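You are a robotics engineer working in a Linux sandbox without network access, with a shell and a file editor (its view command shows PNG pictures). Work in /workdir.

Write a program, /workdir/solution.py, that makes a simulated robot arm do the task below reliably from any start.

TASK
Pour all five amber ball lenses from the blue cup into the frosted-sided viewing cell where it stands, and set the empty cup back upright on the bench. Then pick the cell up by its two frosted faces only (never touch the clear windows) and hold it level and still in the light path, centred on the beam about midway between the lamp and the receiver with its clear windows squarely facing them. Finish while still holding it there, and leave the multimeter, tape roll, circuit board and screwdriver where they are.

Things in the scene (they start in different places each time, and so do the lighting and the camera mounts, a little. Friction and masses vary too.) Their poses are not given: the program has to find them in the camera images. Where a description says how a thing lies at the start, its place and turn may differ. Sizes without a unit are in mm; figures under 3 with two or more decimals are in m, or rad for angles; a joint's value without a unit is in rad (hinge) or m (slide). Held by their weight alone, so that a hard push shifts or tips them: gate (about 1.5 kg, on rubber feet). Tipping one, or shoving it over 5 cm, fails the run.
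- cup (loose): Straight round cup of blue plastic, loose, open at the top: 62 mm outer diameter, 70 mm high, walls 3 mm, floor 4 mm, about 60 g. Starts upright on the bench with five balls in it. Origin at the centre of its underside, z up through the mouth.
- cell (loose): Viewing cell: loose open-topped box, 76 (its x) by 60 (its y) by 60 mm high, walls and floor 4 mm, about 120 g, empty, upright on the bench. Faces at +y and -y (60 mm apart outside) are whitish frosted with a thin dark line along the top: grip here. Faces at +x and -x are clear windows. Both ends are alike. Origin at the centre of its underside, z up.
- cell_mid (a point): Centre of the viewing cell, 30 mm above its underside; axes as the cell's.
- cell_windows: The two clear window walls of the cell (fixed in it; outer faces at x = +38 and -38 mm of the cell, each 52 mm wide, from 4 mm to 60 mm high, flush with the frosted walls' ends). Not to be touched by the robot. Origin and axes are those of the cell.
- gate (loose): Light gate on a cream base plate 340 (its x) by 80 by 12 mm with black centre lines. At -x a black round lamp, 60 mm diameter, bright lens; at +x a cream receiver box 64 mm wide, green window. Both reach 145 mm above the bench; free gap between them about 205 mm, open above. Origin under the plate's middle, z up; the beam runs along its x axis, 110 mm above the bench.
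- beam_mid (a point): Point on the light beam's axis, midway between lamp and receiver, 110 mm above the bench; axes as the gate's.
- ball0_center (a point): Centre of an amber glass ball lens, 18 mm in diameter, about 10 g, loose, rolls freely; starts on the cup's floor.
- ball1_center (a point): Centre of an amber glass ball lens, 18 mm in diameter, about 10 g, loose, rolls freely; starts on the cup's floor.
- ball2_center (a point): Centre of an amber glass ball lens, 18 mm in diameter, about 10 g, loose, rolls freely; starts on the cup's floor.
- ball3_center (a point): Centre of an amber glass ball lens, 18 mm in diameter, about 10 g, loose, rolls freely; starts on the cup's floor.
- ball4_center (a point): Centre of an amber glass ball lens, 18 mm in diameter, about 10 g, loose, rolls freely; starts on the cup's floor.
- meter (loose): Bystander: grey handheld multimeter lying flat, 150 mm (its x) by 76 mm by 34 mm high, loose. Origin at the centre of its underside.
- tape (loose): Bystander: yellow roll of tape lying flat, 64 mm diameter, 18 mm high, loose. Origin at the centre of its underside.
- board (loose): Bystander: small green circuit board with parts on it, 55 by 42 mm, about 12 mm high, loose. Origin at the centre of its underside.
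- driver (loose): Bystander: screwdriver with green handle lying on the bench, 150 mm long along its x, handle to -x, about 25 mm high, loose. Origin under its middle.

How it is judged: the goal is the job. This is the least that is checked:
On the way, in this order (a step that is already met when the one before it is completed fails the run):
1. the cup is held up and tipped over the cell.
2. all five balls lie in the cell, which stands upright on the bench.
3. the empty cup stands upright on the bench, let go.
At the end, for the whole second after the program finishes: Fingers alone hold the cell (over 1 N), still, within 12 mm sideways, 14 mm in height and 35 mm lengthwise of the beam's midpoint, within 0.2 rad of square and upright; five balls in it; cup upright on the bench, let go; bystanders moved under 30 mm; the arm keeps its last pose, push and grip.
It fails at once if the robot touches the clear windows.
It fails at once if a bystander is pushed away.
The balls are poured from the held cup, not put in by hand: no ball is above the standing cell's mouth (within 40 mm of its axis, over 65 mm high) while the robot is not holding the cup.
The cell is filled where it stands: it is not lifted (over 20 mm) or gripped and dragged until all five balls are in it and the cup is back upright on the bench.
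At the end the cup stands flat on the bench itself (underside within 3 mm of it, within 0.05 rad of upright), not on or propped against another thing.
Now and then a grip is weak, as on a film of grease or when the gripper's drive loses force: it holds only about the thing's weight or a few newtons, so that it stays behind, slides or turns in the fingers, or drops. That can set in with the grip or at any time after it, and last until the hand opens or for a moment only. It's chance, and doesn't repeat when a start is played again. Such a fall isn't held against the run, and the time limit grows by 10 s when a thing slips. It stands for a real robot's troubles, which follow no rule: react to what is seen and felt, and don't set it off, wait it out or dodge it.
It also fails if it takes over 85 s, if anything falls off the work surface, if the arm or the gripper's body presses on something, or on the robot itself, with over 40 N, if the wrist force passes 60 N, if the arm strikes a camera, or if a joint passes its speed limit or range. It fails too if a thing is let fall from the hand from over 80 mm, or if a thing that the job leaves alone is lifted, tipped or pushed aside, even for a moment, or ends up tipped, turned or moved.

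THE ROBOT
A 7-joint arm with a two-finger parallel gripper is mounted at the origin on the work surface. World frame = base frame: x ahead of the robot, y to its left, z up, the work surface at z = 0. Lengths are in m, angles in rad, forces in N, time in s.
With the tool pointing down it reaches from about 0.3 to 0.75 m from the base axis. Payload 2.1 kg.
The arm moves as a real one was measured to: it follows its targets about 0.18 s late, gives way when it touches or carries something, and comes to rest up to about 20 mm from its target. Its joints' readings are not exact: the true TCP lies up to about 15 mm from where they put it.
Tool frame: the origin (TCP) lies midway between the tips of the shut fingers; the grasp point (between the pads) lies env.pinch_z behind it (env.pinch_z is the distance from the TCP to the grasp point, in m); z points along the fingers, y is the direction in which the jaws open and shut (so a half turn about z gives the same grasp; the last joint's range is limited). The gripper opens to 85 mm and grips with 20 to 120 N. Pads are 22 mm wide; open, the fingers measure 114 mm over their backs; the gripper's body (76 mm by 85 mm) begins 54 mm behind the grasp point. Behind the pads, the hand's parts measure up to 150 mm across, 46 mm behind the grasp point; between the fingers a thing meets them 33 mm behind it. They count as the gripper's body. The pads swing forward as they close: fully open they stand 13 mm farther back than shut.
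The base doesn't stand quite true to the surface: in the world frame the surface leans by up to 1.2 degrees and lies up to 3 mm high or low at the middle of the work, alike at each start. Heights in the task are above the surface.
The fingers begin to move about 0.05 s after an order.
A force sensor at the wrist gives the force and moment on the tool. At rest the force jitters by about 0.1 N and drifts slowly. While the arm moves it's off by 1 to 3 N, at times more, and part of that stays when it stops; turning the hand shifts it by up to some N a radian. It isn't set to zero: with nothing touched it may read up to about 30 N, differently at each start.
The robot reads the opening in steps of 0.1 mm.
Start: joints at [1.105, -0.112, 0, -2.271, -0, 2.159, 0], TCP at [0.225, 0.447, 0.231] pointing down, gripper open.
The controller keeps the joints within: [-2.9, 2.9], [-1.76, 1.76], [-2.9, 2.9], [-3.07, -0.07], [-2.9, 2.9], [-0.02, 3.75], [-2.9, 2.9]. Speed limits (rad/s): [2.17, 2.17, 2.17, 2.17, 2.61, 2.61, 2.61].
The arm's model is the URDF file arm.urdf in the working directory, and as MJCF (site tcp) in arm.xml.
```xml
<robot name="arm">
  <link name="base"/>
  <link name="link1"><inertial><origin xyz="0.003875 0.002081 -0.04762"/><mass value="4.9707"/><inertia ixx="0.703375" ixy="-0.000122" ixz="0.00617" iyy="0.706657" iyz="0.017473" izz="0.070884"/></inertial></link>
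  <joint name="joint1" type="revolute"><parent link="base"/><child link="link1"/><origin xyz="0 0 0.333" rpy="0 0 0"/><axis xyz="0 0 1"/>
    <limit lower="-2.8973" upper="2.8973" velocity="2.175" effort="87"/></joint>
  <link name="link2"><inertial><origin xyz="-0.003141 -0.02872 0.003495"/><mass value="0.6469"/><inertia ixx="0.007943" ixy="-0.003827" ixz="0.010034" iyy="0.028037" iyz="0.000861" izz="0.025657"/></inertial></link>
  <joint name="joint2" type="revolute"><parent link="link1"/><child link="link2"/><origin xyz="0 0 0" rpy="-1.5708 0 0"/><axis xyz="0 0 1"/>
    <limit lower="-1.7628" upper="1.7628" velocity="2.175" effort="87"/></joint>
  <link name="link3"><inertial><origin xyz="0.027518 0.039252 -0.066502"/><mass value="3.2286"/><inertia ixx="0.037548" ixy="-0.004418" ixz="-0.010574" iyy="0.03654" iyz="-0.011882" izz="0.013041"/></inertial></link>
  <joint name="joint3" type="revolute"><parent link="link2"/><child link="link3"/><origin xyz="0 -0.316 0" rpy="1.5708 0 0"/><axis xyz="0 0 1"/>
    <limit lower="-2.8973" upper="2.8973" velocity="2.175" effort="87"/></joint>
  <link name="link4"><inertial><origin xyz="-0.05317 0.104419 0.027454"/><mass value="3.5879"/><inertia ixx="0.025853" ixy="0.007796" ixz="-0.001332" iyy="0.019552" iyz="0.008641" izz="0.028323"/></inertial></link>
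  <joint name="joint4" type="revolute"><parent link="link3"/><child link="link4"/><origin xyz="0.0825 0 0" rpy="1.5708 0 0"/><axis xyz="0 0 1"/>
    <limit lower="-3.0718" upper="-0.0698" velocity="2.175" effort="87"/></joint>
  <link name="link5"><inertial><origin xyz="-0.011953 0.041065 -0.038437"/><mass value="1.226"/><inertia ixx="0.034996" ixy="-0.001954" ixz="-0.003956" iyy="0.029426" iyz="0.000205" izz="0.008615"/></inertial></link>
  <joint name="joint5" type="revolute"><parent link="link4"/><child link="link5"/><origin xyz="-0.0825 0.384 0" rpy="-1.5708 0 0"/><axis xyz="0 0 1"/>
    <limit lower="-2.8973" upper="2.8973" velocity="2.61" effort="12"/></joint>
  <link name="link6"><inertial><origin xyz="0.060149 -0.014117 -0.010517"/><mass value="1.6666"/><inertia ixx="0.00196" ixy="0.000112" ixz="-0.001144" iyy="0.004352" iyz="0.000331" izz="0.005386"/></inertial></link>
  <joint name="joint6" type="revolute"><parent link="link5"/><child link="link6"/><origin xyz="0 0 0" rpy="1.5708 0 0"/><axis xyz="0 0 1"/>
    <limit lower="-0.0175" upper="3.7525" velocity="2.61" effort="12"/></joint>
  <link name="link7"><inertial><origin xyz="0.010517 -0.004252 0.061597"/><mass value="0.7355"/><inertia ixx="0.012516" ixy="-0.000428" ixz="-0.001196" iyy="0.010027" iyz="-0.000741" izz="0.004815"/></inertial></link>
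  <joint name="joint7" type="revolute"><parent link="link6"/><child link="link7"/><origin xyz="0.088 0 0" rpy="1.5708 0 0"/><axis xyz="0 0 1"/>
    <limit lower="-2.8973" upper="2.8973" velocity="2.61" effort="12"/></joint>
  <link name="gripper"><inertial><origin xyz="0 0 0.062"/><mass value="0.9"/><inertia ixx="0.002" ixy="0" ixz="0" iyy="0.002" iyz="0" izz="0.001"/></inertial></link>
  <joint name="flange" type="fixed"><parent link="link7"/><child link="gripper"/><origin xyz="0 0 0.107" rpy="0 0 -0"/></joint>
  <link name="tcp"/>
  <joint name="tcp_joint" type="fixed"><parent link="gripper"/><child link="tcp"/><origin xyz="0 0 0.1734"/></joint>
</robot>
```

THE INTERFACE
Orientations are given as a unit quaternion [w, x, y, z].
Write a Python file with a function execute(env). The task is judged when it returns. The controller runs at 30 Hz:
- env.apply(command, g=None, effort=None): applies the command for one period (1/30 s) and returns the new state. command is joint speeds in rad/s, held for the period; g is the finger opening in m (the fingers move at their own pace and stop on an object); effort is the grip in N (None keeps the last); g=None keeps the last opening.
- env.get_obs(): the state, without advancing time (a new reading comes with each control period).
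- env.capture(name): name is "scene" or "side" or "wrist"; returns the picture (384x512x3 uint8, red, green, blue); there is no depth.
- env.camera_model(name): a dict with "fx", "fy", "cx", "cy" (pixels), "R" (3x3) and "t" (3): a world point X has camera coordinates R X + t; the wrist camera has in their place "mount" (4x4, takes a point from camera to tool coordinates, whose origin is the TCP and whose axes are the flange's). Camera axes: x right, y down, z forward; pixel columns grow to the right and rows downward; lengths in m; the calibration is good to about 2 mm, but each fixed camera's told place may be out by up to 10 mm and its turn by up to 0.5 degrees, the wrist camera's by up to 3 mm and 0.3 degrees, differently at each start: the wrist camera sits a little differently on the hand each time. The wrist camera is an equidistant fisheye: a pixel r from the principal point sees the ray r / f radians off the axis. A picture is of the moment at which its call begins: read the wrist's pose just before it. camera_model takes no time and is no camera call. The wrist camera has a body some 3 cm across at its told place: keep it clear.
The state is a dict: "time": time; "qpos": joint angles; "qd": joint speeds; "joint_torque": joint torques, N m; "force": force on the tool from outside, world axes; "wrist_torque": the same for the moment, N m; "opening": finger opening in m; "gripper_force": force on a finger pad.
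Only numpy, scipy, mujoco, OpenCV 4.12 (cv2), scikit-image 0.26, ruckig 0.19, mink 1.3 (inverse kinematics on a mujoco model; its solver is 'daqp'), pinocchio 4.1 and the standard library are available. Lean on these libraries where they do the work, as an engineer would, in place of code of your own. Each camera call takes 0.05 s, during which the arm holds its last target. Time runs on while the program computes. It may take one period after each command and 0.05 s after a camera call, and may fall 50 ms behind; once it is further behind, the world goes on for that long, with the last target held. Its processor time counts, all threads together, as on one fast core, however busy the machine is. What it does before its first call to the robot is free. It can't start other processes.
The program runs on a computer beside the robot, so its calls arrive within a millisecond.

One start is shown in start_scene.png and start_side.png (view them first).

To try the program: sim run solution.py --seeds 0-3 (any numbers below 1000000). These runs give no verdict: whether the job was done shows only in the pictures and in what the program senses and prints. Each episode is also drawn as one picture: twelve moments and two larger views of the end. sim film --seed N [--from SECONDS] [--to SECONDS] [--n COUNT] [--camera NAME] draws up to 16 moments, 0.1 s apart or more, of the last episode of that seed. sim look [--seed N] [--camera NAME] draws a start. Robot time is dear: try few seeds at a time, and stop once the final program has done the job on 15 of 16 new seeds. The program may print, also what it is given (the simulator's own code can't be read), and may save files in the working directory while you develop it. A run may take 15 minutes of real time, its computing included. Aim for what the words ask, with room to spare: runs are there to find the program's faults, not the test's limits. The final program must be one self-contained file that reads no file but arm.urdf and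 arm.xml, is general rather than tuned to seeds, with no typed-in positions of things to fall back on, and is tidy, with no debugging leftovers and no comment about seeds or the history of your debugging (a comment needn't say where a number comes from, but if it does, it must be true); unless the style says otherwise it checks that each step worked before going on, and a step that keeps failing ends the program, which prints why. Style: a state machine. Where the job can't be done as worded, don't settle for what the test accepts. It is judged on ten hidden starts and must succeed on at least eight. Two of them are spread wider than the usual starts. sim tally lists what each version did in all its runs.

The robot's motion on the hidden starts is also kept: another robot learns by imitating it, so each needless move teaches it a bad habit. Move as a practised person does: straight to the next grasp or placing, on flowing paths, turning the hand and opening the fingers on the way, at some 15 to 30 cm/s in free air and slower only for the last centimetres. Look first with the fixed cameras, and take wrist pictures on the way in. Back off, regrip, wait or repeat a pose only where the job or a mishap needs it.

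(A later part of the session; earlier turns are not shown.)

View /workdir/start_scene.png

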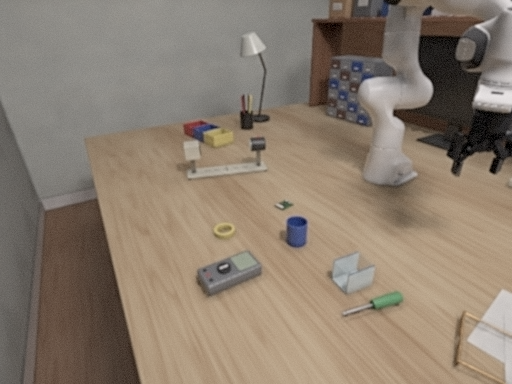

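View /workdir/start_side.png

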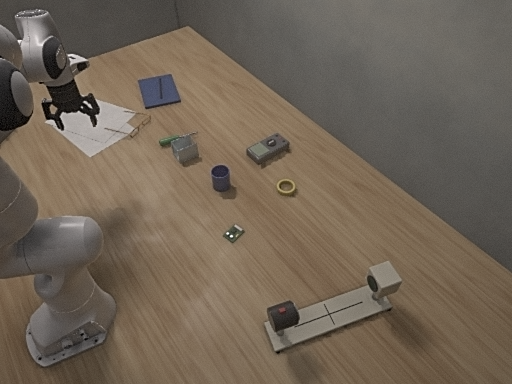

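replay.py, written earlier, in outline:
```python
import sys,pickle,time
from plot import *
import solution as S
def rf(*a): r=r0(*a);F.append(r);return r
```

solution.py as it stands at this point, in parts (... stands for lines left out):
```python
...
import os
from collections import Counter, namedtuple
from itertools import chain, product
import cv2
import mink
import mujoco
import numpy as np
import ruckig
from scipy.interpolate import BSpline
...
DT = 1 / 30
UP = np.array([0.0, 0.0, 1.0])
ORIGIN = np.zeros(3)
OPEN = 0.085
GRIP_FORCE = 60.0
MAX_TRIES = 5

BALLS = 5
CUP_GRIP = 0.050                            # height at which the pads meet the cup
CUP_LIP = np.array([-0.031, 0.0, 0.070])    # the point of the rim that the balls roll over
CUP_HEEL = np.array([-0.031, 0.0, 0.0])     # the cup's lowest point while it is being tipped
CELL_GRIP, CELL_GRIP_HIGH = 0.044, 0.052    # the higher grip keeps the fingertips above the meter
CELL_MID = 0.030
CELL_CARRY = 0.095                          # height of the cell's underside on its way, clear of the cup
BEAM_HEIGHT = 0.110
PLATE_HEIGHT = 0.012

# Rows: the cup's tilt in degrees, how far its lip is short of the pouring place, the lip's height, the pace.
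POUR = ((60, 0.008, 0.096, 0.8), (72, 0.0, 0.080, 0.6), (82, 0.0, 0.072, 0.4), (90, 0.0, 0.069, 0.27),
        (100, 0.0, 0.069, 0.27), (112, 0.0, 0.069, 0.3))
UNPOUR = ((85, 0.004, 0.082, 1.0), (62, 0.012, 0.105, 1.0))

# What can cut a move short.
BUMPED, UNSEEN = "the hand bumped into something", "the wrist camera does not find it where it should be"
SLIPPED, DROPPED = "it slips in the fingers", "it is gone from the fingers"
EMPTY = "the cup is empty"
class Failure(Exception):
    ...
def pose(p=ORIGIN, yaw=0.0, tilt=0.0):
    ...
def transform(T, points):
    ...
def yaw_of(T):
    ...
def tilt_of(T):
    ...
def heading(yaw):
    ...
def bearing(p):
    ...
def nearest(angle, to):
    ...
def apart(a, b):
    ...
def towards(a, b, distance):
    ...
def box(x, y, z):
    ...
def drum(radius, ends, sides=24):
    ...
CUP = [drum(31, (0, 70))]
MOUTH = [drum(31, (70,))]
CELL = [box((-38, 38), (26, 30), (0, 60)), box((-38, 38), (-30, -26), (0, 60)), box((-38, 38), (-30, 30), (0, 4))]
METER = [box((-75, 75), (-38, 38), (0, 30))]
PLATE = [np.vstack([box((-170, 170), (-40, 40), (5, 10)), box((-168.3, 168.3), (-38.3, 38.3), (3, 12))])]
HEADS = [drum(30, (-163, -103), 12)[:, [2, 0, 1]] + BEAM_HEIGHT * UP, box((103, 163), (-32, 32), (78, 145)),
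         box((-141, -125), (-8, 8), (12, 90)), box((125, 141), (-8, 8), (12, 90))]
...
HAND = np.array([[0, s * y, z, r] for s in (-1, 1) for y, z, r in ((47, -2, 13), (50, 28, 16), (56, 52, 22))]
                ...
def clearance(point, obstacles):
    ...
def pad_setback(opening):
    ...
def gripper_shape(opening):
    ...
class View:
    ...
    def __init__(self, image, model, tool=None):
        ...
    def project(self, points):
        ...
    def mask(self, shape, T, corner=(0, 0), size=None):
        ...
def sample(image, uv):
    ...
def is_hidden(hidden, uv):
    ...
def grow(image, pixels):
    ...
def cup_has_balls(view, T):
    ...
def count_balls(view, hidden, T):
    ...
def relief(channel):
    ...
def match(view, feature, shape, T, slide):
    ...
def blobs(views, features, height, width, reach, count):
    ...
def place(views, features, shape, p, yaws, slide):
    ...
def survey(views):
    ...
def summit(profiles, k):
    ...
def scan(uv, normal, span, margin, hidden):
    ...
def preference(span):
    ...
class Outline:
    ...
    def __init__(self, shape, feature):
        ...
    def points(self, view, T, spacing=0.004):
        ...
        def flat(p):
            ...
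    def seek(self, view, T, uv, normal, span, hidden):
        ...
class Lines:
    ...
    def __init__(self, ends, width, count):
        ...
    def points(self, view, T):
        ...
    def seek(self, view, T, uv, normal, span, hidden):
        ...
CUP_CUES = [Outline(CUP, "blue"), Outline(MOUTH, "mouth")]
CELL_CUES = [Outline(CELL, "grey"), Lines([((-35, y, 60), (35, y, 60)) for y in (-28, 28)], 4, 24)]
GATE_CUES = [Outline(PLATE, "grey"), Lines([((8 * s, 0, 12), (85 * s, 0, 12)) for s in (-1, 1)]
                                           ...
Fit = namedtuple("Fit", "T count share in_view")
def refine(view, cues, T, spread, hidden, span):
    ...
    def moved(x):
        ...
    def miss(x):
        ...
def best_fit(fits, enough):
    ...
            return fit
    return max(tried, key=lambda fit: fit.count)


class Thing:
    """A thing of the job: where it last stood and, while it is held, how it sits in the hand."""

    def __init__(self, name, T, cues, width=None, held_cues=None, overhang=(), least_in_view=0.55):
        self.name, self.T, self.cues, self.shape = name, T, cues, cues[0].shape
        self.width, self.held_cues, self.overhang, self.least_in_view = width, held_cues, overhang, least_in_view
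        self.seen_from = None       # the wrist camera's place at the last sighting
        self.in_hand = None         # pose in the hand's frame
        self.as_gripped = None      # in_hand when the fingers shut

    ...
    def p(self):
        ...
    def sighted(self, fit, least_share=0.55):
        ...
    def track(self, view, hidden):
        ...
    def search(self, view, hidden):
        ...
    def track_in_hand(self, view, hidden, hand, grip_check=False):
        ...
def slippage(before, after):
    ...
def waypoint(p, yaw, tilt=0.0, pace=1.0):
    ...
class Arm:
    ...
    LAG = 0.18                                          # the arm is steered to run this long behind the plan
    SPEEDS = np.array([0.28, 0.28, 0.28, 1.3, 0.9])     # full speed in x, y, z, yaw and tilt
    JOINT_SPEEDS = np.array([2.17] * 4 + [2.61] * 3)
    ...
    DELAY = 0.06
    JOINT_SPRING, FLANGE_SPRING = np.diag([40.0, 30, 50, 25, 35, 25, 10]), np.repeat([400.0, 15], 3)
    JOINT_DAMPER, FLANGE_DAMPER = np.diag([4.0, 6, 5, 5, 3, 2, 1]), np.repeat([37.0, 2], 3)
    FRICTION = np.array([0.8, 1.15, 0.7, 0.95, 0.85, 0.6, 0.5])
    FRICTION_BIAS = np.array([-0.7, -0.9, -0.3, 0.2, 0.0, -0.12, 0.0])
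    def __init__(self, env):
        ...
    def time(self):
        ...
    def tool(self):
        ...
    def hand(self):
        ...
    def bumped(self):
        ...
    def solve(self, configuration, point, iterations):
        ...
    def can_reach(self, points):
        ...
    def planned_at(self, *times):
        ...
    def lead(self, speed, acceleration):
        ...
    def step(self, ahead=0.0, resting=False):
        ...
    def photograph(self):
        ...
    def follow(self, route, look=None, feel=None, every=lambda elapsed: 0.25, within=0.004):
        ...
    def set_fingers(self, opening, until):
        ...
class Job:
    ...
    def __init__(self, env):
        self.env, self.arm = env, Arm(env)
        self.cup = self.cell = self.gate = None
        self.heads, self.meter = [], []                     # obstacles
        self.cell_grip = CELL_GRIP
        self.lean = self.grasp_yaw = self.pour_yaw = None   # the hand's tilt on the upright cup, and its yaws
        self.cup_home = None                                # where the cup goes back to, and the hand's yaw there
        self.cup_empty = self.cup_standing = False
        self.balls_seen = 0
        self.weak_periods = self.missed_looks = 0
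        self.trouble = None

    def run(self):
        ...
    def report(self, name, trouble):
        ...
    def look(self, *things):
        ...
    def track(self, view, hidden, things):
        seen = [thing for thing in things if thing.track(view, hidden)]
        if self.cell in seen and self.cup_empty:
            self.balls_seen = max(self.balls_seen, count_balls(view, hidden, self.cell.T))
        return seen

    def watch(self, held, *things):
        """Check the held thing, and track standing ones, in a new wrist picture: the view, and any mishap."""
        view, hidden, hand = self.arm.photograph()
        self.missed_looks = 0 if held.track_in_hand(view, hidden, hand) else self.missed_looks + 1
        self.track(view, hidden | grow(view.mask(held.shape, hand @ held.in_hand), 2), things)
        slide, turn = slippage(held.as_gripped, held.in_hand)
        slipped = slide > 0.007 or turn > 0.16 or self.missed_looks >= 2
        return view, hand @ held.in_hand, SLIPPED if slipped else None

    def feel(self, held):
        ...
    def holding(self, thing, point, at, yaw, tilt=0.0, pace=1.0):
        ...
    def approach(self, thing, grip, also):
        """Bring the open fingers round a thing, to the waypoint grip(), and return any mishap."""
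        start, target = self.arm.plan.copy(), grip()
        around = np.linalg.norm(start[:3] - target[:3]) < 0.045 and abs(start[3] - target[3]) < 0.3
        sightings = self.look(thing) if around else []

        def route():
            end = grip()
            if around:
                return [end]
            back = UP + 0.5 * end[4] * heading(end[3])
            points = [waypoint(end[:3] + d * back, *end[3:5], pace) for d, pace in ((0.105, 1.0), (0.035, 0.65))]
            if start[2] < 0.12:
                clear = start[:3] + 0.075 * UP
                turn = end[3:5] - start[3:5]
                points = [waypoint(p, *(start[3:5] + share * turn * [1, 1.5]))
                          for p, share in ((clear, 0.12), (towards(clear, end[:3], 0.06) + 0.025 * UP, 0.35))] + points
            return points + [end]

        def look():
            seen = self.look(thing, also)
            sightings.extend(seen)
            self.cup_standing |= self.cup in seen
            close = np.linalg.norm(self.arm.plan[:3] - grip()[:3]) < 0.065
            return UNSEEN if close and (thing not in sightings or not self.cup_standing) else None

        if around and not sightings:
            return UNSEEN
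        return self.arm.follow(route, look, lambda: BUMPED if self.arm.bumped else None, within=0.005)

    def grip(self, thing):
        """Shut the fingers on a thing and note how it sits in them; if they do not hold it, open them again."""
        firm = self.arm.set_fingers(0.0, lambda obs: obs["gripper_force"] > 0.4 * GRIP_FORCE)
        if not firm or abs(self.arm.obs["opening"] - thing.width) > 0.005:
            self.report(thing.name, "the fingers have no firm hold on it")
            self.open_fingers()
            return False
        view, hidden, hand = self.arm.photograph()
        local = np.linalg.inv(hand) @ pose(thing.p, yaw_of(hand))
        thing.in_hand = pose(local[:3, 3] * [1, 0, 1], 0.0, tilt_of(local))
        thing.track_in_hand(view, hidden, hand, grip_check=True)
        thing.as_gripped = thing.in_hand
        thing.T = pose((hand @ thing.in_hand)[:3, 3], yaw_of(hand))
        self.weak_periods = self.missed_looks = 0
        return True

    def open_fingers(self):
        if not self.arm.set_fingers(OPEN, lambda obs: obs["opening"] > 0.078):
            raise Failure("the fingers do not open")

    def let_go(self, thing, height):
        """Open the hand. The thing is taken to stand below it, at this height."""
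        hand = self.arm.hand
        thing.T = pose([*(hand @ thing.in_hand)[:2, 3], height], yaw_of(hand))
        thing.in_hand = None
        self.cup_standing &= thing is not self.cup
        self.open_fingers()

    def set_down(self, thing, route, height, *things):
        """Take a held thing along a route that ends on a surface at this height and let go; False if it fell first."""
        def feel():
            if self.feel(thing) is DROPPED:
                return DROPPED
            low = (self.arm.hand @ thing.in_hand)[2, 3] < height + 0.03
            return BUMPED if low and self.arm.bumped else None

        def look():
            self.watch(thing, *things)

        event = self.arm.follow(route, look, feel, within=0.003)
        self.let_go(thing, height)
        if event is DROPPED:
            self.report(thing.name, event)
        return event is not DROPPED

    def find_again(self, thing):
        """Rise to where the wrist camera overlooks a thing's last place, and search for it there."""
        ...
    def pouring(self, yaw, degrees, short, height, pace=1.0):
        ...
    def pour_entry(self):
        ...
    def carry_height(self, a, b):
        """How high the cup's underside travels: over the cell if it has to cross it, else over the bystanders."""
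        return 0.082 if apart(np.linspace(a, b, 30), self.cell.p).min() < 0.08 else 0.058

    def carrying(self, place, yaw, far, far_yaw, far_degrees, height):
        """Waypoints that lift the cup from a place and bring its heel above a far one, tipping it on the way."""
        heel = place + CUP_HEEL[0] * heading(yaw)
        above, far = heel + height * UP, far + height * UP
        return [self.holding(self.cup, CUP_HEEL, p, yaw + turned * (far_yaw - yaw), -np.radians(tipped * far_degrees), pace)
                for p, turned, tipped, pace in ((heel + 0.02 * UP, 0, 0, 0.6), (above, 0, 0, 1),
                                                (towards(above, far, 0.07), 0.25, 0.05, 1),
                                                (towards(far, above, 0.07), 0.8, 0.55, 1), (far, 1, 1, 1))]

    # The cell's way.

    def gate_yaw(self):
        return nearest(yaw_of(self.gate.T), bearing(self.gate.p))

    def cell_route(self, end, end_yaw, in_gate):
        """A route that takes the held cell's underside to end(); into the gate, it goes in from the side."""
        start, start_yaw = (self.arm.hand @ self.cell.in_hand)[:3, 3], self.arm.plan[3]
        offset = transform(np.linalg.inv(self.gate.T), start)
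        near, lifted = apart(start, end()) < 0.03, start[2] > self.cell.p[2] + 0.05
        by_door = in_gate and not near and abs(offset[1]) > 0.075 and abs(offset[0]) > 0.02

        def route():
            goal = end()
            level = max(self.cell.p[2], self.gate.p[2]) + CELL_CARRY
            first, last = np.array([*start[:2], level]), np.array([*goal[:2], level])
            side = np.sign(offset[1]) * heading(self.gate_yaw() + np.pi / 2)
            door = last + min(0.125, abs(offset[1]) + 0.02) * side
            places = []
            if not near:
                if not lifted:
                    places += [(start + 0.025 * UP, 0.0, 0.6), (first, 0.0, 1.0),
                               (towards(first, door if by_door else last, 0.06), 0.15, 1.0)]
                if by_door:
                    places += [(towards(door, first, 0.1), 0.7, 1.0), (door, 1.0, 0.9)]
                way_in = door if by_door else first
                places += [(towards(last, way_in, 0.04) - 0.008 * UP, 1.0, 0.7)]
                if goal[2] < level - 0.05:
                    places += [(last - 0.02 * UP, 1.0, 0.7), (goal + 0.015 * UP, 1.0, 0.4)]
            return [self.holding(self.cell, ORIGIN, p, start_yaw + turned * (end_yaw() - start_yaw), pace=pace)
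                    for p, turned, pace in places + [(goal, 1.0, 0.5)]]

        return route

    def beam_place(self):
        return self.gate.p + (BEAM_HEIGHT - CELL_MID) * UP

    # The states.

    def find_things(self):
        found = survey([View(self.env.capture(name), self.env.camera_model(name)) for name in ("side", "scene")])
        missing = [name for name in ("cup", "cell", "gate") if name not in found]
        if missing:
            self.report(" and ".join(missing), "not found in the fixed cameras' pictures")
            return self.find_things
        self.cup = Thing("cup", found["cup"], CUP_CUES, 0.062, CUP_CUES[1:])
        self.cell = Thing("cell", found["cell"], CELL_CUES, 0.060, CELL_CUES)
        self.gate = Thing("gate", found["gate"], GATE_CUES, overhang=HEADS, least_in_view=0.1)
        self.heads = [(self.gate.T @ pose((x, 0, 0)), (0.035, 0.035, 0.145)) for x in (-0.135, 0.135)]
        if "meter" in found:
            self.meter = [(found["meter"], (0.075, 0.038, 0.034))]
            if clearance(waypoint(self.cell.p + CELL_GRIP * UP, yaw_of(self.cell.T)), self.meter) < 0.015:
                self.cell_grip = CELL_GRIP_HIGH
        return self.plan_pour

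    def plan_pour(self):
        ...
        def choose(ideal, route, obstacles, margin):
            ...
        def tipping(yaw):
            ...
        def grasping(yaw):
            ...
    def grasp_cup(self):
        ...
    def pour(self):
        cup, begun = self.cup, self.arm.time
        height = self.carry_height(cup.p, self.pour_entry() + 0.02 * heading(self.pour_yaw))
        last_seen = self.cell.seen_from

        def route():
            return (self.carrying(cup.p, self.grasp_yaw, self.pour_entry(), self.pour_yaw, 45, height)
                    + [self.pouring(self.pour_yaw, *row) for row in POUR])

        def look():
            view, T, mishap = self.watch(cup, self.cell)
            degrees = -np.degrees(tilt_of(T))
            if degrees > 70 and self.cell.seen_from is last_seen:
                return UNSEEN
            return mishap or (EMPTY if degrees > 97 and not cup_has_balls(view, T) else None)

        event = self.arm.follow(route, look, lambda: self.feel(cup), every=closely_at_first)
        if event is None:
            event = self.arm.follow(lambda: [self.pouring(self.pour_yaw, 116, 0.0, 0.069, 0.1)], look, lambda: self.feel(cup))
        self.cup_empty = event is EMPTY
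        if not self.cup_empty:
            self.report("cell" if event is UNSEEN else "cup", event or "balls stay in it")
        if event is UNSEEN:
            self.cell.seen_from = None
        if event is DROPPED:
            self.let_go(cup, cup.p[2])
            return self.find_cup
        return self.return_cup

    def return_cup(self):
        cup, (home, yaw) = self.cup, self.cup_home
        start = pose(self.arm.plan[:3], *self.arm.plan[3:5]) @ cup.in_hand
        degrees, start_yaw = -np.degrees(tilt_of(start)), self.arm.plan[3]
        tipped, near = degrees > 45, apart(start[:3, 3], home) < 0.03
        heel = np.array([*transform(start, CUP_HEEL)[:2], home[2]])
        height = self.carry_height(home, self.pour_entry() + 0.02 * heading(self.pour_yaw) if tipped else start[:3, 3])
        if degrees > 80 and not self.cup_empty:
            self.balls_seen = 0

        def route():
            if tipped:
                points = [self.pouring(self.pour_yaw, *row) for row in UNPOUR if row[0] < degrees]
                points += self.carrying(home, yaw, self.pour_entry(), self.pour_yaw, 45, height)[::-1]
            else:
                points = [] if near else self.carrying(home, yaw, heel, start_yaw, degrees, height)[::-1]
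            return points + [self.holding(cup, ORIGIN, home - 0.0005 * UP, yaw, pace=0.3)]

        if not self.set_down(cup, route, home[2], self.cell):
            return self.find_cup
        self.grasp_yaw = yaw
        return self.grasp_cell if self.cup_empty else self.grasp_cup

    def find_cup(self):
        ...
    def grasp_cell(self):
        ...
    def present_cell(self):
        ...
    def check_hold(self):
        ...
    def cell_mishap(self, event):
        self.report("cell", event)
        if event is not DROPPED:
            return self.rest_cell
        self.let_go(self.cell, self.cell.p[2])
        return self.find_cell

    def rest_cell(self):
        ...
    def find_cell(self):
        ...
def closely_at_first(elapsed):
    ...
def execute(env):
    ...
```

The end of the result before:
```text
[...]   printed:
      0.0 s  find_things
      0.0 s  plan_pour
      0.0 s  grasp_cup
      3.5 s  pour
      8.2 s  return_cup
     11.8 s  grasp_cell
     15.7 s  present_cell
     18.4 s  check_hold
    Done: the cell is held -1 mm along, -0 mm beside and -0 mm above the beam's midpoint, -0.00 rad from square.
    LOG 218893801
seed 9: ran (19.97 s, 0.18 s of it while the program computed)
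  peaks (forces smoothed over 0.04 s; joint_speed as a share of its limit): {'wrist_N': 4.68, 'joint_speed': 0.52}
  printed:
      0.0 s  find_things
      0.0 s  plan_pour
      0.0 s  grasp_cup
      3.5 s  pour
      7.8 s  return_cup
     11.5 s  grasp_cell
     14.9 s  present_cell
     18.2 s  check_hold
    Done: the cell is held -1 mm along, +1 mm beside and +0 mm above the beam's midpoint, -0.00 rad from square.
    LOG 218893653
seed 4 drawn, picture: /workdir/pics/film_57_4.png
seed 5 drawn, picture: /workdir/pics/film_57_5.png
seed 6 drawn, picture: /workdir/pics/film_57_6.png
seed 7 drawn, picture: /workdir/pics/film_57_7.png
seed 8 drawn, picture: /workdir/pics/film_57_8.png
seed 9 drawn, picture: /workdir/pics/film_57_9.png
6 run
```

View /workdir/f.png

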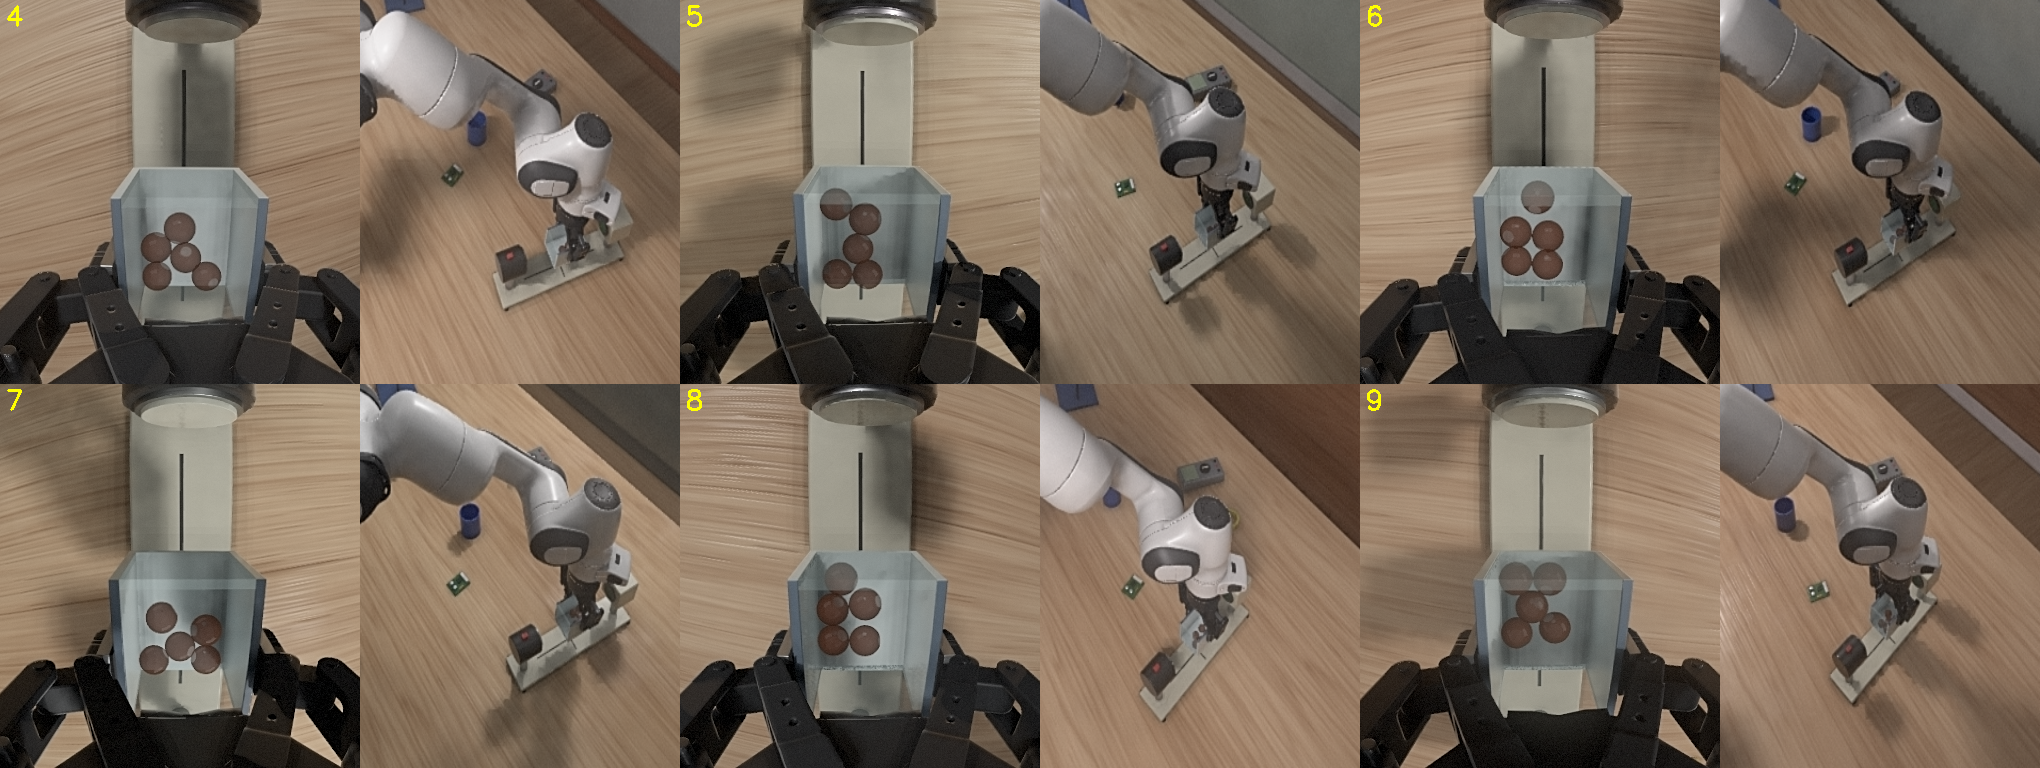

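```bash
cd /workdir; cat > fault.sh <<'E'
# usage: fault.sh seed thing condition ticks extra_opening
cat solution.py harness.txt > dev.py
cat >> dev.py <<P
_st={'n':0,'done':False,'on':False}
def FAULT(s,g,effort):
    J=s.job; th=getattr(J,'$2'); _st['on']=False
    if _st['done'] or th is None or th.in_hand is None or th.as_gripped is None: return g,effort
    T=J.arm.hand@th.in_hand; z=T[2,3]-th.p[2]; d=apart(T[:3,3],th.p); deg=-np.degrees(tilt_of(T)); gd=apart(T[:3,3],J.gate.p); empty=J.cup_empty
    if _st['n']==0 and not ($3): return g,effort
    if _st['n']==0: _st['w']=J.arm.obs['opening']; print('FAULT at %.2f'%J.arm.time)
    _st['n']+=1
    if g>0.07 or _st['n']>$4: _st['done']=True; return g,effort
    _st['on']=True
    return _st['w']+$5,effort
_ap,_go=_Env.apply,_Env.get_obs
def _m(o):
    if _st['on']: o=dict(o,gripper_force=64.)
    if _st['done'] and _st['n']: pass
    return o
_Env.apply=lambda s,*a,**k:_m(_ap(s,*a,**k))
_Env.get_obs=lambda s:_m(_go(s))
P
sim run dev.py --seeds $1 > out.txt; grep -v 'drawn\| run$' out.txt
mv data/r_$(grep -o 'LOG [0-9]*' out.txt | cut -c5-).pkl data/run$1.pkl
E
sed -i 's/^        if not self.set_down(cup, route/        if not self.set_down(cup, route/' solution.py
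bash fault.sh 10 cup True 60 0.003; bash fault.sh 11 cell True 60 0.003; bash fault.sh 12 cell 'd>0.12' 8 0.004;  bash fault.sh 13 cup 'z>0.04' 8 0.004
cat > t11.py <<'E'
from replay import *
LAMP=[S.drum(30,(-150,-112),40)[:,[2,0,1]]+.11*S.UP]
for s in range(4,10):
    R=pickle.load(open('data/run%d.pkl'%s,'rb'));x=R['pics'][-1];v=S.View(x['im'],x['m'],x['tool']);G=[e[4] for e in x['ev'] if e[1]=='gate'][0]
    # lamp barrel: tangent rays on the top rows of the picture give its distance and side offset
    out=[]
    for row in (3,6):
        g=v.rgb[row].mean(1);c=int(v.project(S.transform(G,np.array([-.115,0,.11])))[0]);d=np.gradient(g)
        l=c-85+np.argmin(d[c-85:c-50]);r=c+50+np.argmax(d[c+50:c+85]);A=[];b=[]
        for u,sg in ((l,-1),(r,1)):
            m=(np.array([u,row])-v.c)/v.f;th=np.linalg.norm(m);ray=G[:3,:3].T@v.T[:3,:3].T@np.r_[np.sin(th)*m/th,np.cos(th)];n=np.array([ray[2],-ray[1]]);n/=np.linalg.norm(n);e=S.transform(np.linalg.inv(G),v.eye)[1:]
            A.append(n);b.append(n@e-np.sign(n@(e-[0,.11]))*-1*-.03)
        out.append(1000*np.linalg.solve(A,b))
    print(s,out)
E
python t11.py
```

```text
seed 10: ran (32.2 s, 0.23 s of it while the program computed)
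  peaks (forces smoothed over 0.04 s; joint_speed as a share of its limit): {'wrist_N': 4.71, 'joint_speed': 0.51}
  printed:
      0.0 s  find_things
      0.0 s  plan_pour
      0.0 s  grasp_cup
      4.0 s  pour
    FAULT at 4.03
      4.6 s    cup: it slips in the fingers
      4.6 s  return_cup
      5.7 s  grasp_cup
      5.8 s    cup: the wrist camera does not find it where it should be
      5.8 s  find_cup
      7.8 s  plan_pour
      7.8 s  grasp_cup
     10.5 s  pour
     11.1 s    cup: it slips in the fingers
     11.1 s  return_cup
     12.2 s  grasp_cup
     13.5 s  pour
     18.6 s  return_cup
     23.0 s  grasp_cell
     26.7 s  present_cell
     30.4 s  check_hold
    Done: the cell is held -1 mm along, -1 mm beside and -0 mm above the beam's midpoint, -0.00 rad from square.
    LOG 218979382
seed 11: ran (25.71 s, 0.19 s of it while the program computed)
  peaks (forces smoothed over 0.04 s; joint_speed as a share of its limit): {'wrist_N': 9.78, 'joint_speed': 0.68}
  printed:
      0.0 s  find_things
      0.0 s  plan_pour
      0.0 s  grasp_cup
      3.7 s  pour
      7.7 s  return_cup
     11.3 s  grasp_cell
     14.9 s  present_cell
    FAULT at 14.93
     15.5 s    cell: it slips in the fingers
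     15.5 s  rest_cell
     16.5 s  grasp_cell
     17.9 s  present_cell
     18.4 s    cell: it slips in the fingers
     18.4 s  rest_cell
     19.6 s  grasp_cell
     20.9 s  present_cell
     23.9 s  check_hold
    Done: the cell is held -1 mm along, -2 mm beside and +0 mm above the beam's midpoint, +0.00 rad from square.
    LOG 219064696
seed 12: ran (25.78 s, 0.28 s of it while the program computed)
  peaks (forces smoothed over 0.04 s; joint_speed as a share of its limit): {'wrist_N': 8.79, 'joint_speed': 0.63}
  printed:
      0.0 s  find_things
      0.0 s  plan_pour
      0.0 s  grasp_cup
      4.3 s  pour
      9.5 s  return_cup
     15.0 s  grasp_cell
     19.2 s  present_cell
    FAULT at 20.62
     21.1 s    cell: it is gone from the fingers
     21.5 s  find_cell
     22.6 s  grasp_cell
    Stopped: only 0 of the 5 balls are in the cell
    LOG 219106437
seed 13: ran (28.16 s, 0.38 s of it while the program computed)
  peaks (forces smoothed over 0.04 s; joint_speed as a share of its limit): {'wrist_N': 9.45, 'joint_speed': 0.68}
  printed:
      0.0 s  find_things
      0.0 s  plan_pour
      0.0 s  grasp_cup
      4.0 s  pour
    FAULT at 4.77
      5.3 s    cup: it is gone from the fingers
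      5.6 s  find_cup
      7.2 s  plan_pour
      7.2 s  grasp_cup
     10.1 s  pour
     14.9 s  return_cup
     19.0 s  grasp_cell
     22.7 s  present_cell
     26.3 s  check_hold
    Done: the cell is held -1 mm along, -1 mm beside and +1 mm above the beam's midpoint, -0.00 rad from square.
    LOG 219160683
4 [array([  0.9, 109.1]), array([  0.5, 106.8])]
5 [array([  0.5, 108.9]), array([  0.5, 108.7])]
6 [array([  1.5, 110.7]), array([  1.5, 110.5])]
7 [array([  0.8, 106. ]), array([  0.8, 105.8])]
8 [array([  1. , 110.5]), array([  1. , 110.3])]
9 [array([  0.7, 111.1]), array([  0.7, 110.9])]
```

```bash
cd /workdir; python show.py 12 20 26; cp w.png w0.png; python show.py 10 3.9 8
```

View /workdir/w0.png

View /workdir/w.png

```text
20.0  cell n1 0.88/69/0.46 |H True [ -0.7  -1.6 -44. ] -0.1
20.3  cell n1 0.94/72/0.46 |H True [ -0.7  -1.6 -44. ] -0.1
20.6  cell n1 0.88/67/0.45 |H True [ -0.7  -1.6 -44. ] -0.1
20.9  cell n10 0.37/54/0.88 |H False [ -0.7  -1.6 -44. ] -0.1
22.6  cell n14 0.86/119/1.00 |cell [504.7 194.5   7.4] -7.2
22.9  cell n1 0.85/117/1.00 cup n1 0.00/0/0.07 |cell [504.1 194.9   7.2] -7.0
23.2  cell n1 0.88/122/1.00 cup n1 0.00/0/0.05 |cell [503.8 195.    7.4] -7.0
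23.6  cell n1 0.85/138/1.00 cup n1 0.00/0/0.00 |cell [502.4 195.4   8. ] -7.1
23.9  cell n1 0.92/150/0.97 |cell [501.1 196.1   8.7] -7.1
24.3  cell n1 0.79/102/0.77 |cell [500.3 196.1   8.4] -7.2
4.0  mouth n1 0.94/46/1.00 |H True [ 39.7  -3.2 -28.8] -54.4
4.2  mouth n1 1.00/49/1.00 |H True [ 39.7  -3.2 -28.8] -54.4
4.4  mouth n1 0.96/47/1.00 |H True [ 39.7  -3.2 -28.8] -54.4
4.5  mouth n1 0.92/45/1.00 |H True [ 47.6  -3.9 -31.7] -56.0
4.8  mouth n2 0.80/39/1.00 |H True [ 68.2  -4.  -42.8] -57.9
5.1  mouth n1 0.78/38/1.00 |H True [ 68.2  -4.  -42.8] -57.9
5.5  mouth n1 0.73/36/1.00 |H True [ 68.2  -4.  -42.8] -57.9
5.7  cup n1 0.99/70/0.53
7.8  cup n1 0.80/106/1.00 |cup [480.5 -36.6  -2. ] 93.6
8.0  cup n1 0.84/112/1.00 |cup [480.5 -36.4  -3. ] 93.5
```

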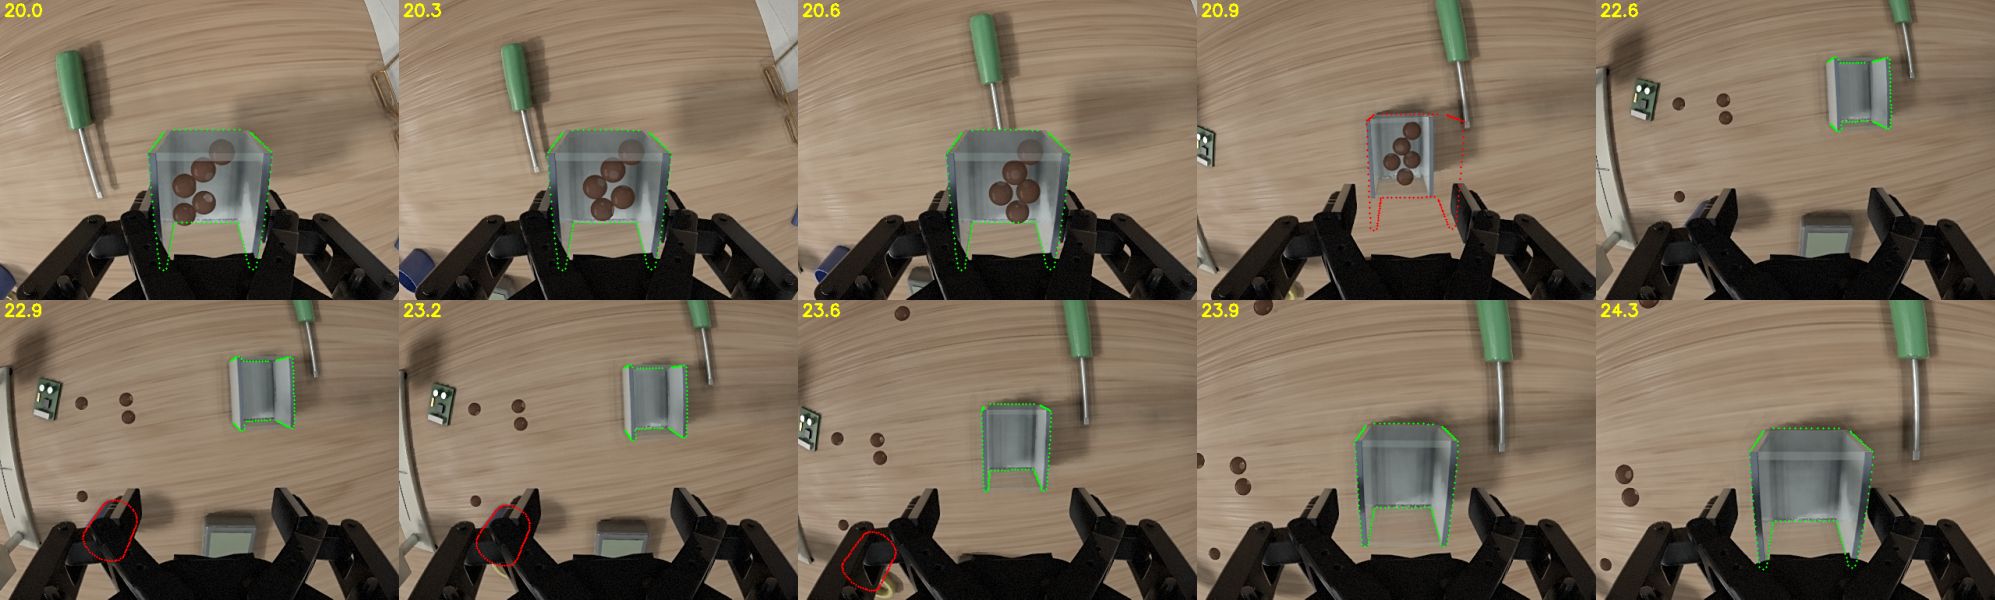

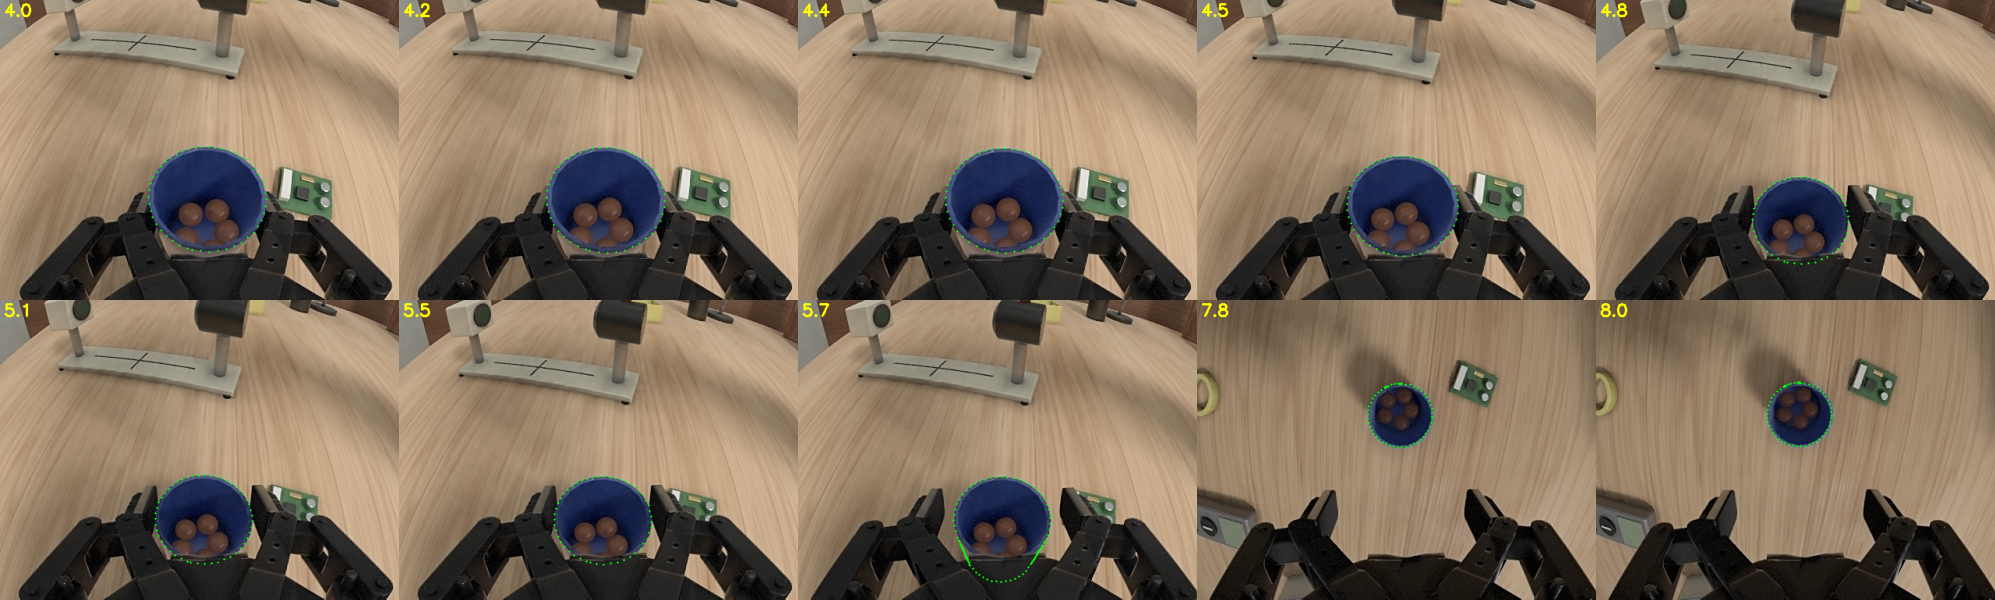

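```bash
cd /workdir; sim film --seed 12 --from 20.8 --to 22.0 --n 12 --camera wrist
```

```text
picture: /workdir/pics/part_0_12.png
```

View /workdir/pics/part_0_12.png

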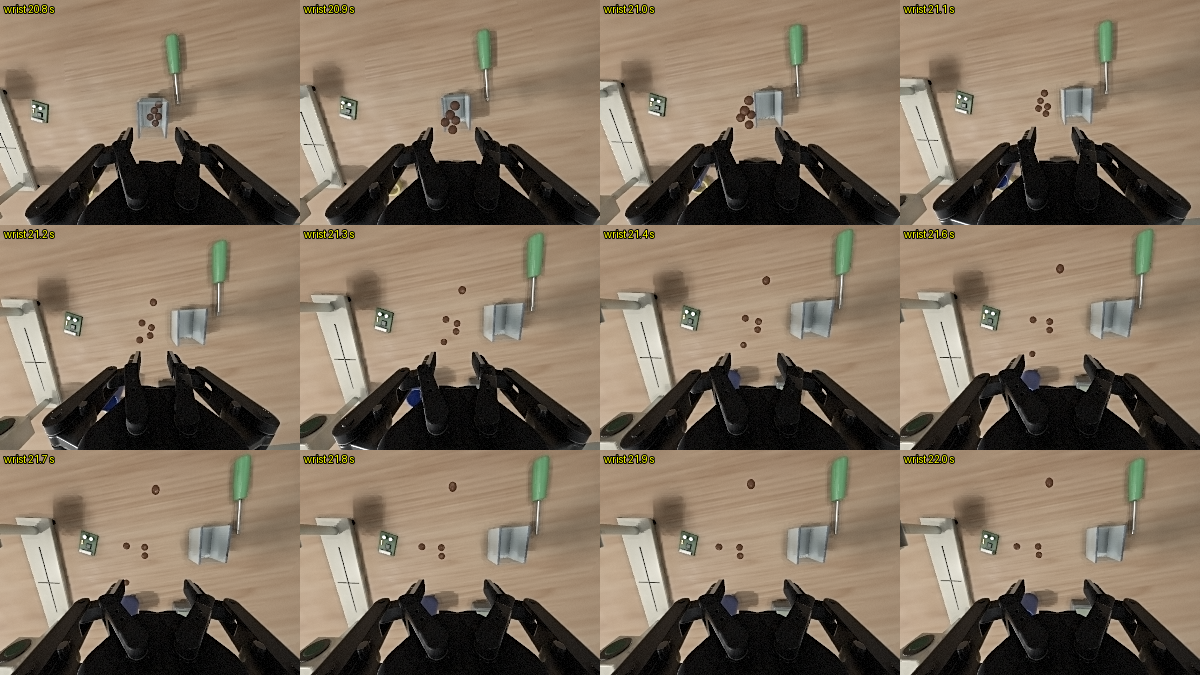

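```bash
cd /workdir; python - <<'E'
s=open('solution.py').read()
def rep(a,b):
    global s
    assert s.count(a)==1,a
    s=s.replace(a,b)
rep("CELL_CARRY = 0.095                          # height of the cell's underside on its way, clear of the cup\n","")
rep("PLATE_HEIGHT = 0.012\n","PLATE_HEIGHT = 0.012\nOVER_BYSTANDERS, OVER_CELL, OVER_CUP, OVER_GATE = 0.050, 0.082, 0.092, 0.170    # heights to carry things at\n")
a=s.index("    def cell_route");b=s.index("    def beam_place")
s=s[:a]+'''    def cell_route(self, end, end_yaw, into_gate):
        """A route that takes the held cell's underside to end(), as low as may be; it enters the gate from the side."""
        start, start_yaw = (self.arm.hand @ self.cell.in_hand)[:3, 3], self.arm.plan[3]
        along, aside, _ = transform(np.linalg.inv(self.gate.T), start)
        side = np.copysign(1.0, aside) * self.gate.T[:3, 1] * [1, 1, 0]
        near, lifted = apart(start, end()) < 0.03, start[2] > self.cell.p[2] + 0.035
        by_door = into_gate and max(abs(along), abs(aside)) > 0.075 and (abs(along) > 0.03 or abs(aside) > 0.15)

        def door():
            return end() + 0.125 * side

        way = np.linspace(start, door() if by_door else end(), 40)
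        height = OVER_BYSTANDERS
        if min(apart(way, self.cup.p).min(), apart(np.linspace(start, end(), 40), self.cup.p).min()) < 0.115:
            height = OVER_CUP
        if by_door and min(apart(way, T[:3, 3]).min() for T, _ in self.heads) < 0.095:
            height = OVER_GATE

        def route():
            goal, places = end(), []
            if not near:
                level = self.cell.p[2] + height
                first = np.array([*start[:2], level])
                last = np.array([*(door() if by_door else goal)[:2], level])
                if not lifted:
                    places += [(start + 0.025 * UP, 0.0, 0.45), (first, 0.0, 0.9), (towards(first, last, 0.06), 0.15, 0.9)]
                places += [(towards(last, first, 0.1 if by_door else 0.05), 0.75, 0.9)]
                if by_door:
                    level = max(level, goal[2])
                    places += [(np.array([*last[:2], level]), 1.0, 0.9)]
                    last = np.array([*goal[:2], level])
                    places += [(last + 0.045 * side, 1.0, 0.7)]
                if goal[2] < last[2] - 0.025:
                    places += [(last, 1.0, 0.7), (goal + 0.015 * UP, 1.0, 0.4)]
            return [self.holding(self.cell, ORIGIN, p, start_yaw + turned * (end_yaw() - start_yaw), pace=pace)
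                    for p, turned, pace in places + [(goal, 1.0, 0.5)]]

        return route

'''+s[b:]
rep("return 0.082 if apart(np.linspace(a, b, 30), self.cell.p).min() < 0.08 else 0.058","return OVER_CELL if apart(np.linspace(a, b, 30), self.cell.p).min() < 0.098 else OVER_BYSTANDERS")
rep("(heel + 0.02 * UP, 0, 0, 0.6)","(heel + 0.025 * UP, 0, 0, 0.45)")
rep("least_in_view=0.55):","least_in_view=0.55):")
rep("0.062, CUP_CUES[1:])","0.062, CUP_CUES[1:], least_in_view=0.45)")
rep("slide > 0.007 or turn > 0.16","slide > 0.006 or turn > 0.14")
rep("if self.cell in seen and self.cup_empty:","if self.cell in seen:")
rep("""        if degrees > 80 and not self.cup_empty:
            self.balls_seen = 0
""","")
rep("""        self.grasp_yaw = yaw
        return self.grasp_cell if""","""        self.grasp_yaw = yaw
        self.cup_empty |= self.balls_seen >= BALLS
        return self.grasp_cell if""")
rep("""        self.missed_looks = 0 if held.track_in_hand(view, hidden, hand) else self.missed_looks + 1
""","""        if held.track_in_hand(view, hidden, hand):
            self.missed_looks, self.last_held_at = 0, (hand @ held.in_hand)[:3, 3]
        else:
            self.missed_looks += 1
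""")
rep("""        self.weak_periods = self.missed_looks = 0
        self.trouble""","""        self.weak_periods = self.missed_looks = 0
        self.last_held_at = None                            # where the held thing was last seen in the hand
        self.trouble""")
rep("""        self.weak_periods = self.missed_looks = 0
        return True""","""        self.weak_periods = self.missed_looks = 0
        self.last_held_at = thing.p
        return True""")
rep('''    def let_go(self, thing, height):
        """Open the hand. The thing is taken to stand below it, at this height."""
        hand = self.arm.hand
        thing.T = pose([*(hand @ thing.in_hand)[:2, 3], height], yaw_of(hand))
''','''    def let_go(self, thing, height, fell=False):
        """Open the hand. The thing is taken to stand at this height, below the hand or about where it fell."""
        hand = self.arm.hand
        p = (hand @ thing.in_hand)[:3, 3]
        if fell:
            p = (p + self.last_held_at) / 2
        thing.T = pose([*p[:2], height], yaw_of(hand))
''')
rep("""        event = self.arm.follow(route, look, feel, within=0.003)
        self.let_go(thing, height)
""","""        stayed_behind = np.linalg.norm(self.last_held_at - thing.p) < 0.005 and slippage(thing.as_gripped, thing.in_hand)[0] > 0.005
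        event = None if stayed_behind else self.arm.follow(route, look, feel, within=0.003)
        self.let_go(thing, height, fell=event is DROPPED)
""")
rep("self.let_go(cup, cup.p[2])","self.let_go(cup, cup.p[2], fell=True)")
rep("self.let_go(self.cell, self.cell.p[2])","self.let_go(self.cell, self.cell.p[2], fell=True)")
rep("around = np.linalg.norm(start[:3] - target[:3]) < 0.045","around = np.linalg.norm(start[:3] - target[:3]) < 0.05")
open('solution.py','w').write(s)
E
sed -i "s/    if _st\['done'\] or th is None/    if _st['n'] and g>0.07: _st['done']=True\n    if _st['done'] or th is None/" fault.sh
bash fault.sh 10 cup True 60 0.003;  bash fault.sh 12 cell 'd>0.12' 8 0.004; bash fault.sh 14 cup 'deg>60' 40 0.0006; bash fault.sh 15 cell 'gd<0.01' 3 0.001
```

```text
seed 10: ran (24.82 s, 0.2 s of it while the program computed)
  peaks (forces smoothed over 0.04 s; joint_speed as a share of its limit): {'wrist_N': 4.19, 'joint_speed': 0.5}
  printed:
      0.0 s  find_things
      0.0 s  plan_pour
      0.0 s  grasp_cup
      4.0 s  pour
    FAULT at 4.05
      4.6 s    cup: it slips in the fingers
      4.6 s  return_cup
      4.8 s  grasp_cup
      6.1 s  pour
     11.2 s  return_cup
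     15.7 s  grasp_cell
     19.4 s  present_cell
     23.1 s  check_hold
    Done: the cell is held -1 mm along, -1 mm beside and +1 mm above the beam's midpoint, -0.00 rad from square.
    LOG 219365406
seed 12: ran (26.03 s, 0.18 s of it while the program computed)
  peaks (forces smoothed over 0.04 s; joint_speed as a share of its limit): {'wrist_N': 8.51, 'joint_speed': 0.63}
  printed:
      0.0 s  find_things
      0.0 s  plan_pour
      0.0 s  grasp_cup
      4.3 s  pour
      9.8 s  return_cup
     15.4 s  grasp_cell
     19.6 s  present_cell
    FAULT at 21.13
     21.4 s    cell: it slips in the fingers
     21.4 s  rest_cell
     22.0 s    cell: it is gone from the fingers
     22.0 s  find_cell
     23.1 s  grasp_cell
    Stopped: only 4 of the 5 balls are in the cell
    LOG 219405501
seed 14: ran (20.08 s, 0.18 s of it while the program computed)
  peaks (forces smoothed over 0.04 s; joint_speed as a share of its limit): {'wrist_N': 5.53, 'joint_speed': 0.6}
  printed:
      0.0 s  find_things
      0.0 s  plan_pour
      0.0 s  grasp_cup
      3.4 s  pour
    FAULT at 5.77
      7.8 s  return_cup
     12.3 s  grasp_cell
     15.8 s  present_cell
     18.3 s  check_hold
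    Done: the cell is held -1 mm along, +0 mm beside and +0 mm above the beam's midpoint, -0.00 rad from square.
    LOG 219443722
seed 15: ran (29.18 s, 0.42 s of it while the program computed)
  peaks (forces smoothed over 0.04 s; joint_speed as a share of its limit): {'wrist_N': 7.45, 'joint_speed': 0.5}
  printed:
      0.0 s  find_things
      0.0 s  plan_pour
      0.0 s  grasp_cup
      4.1 s  pour
      4.7 s    cup: it slips in the fingers
      4.7 s  return_cup
      5.8 s  grasp_cup
      6.8 s  pour
     11.4 s  return_cup
     16.2 s  grasp_cell
     20.3 s  present_cell
    FAULT at 22.38
     22.5 s    cell: it slips in the fingers
     22.5 s  rest_cell
     23.0 s    cell: it is gone from the fingers
     23.0 s  find_cell
     24.1 s  grasp_cell
     26.0 s  present_cell
     27.3 s  check_hold
    Done: the cell is held -1 mm along, +1 mm beside and +1 mm above the beam's midpoint, +0.00 rad from square.
    LOG 219536394
```

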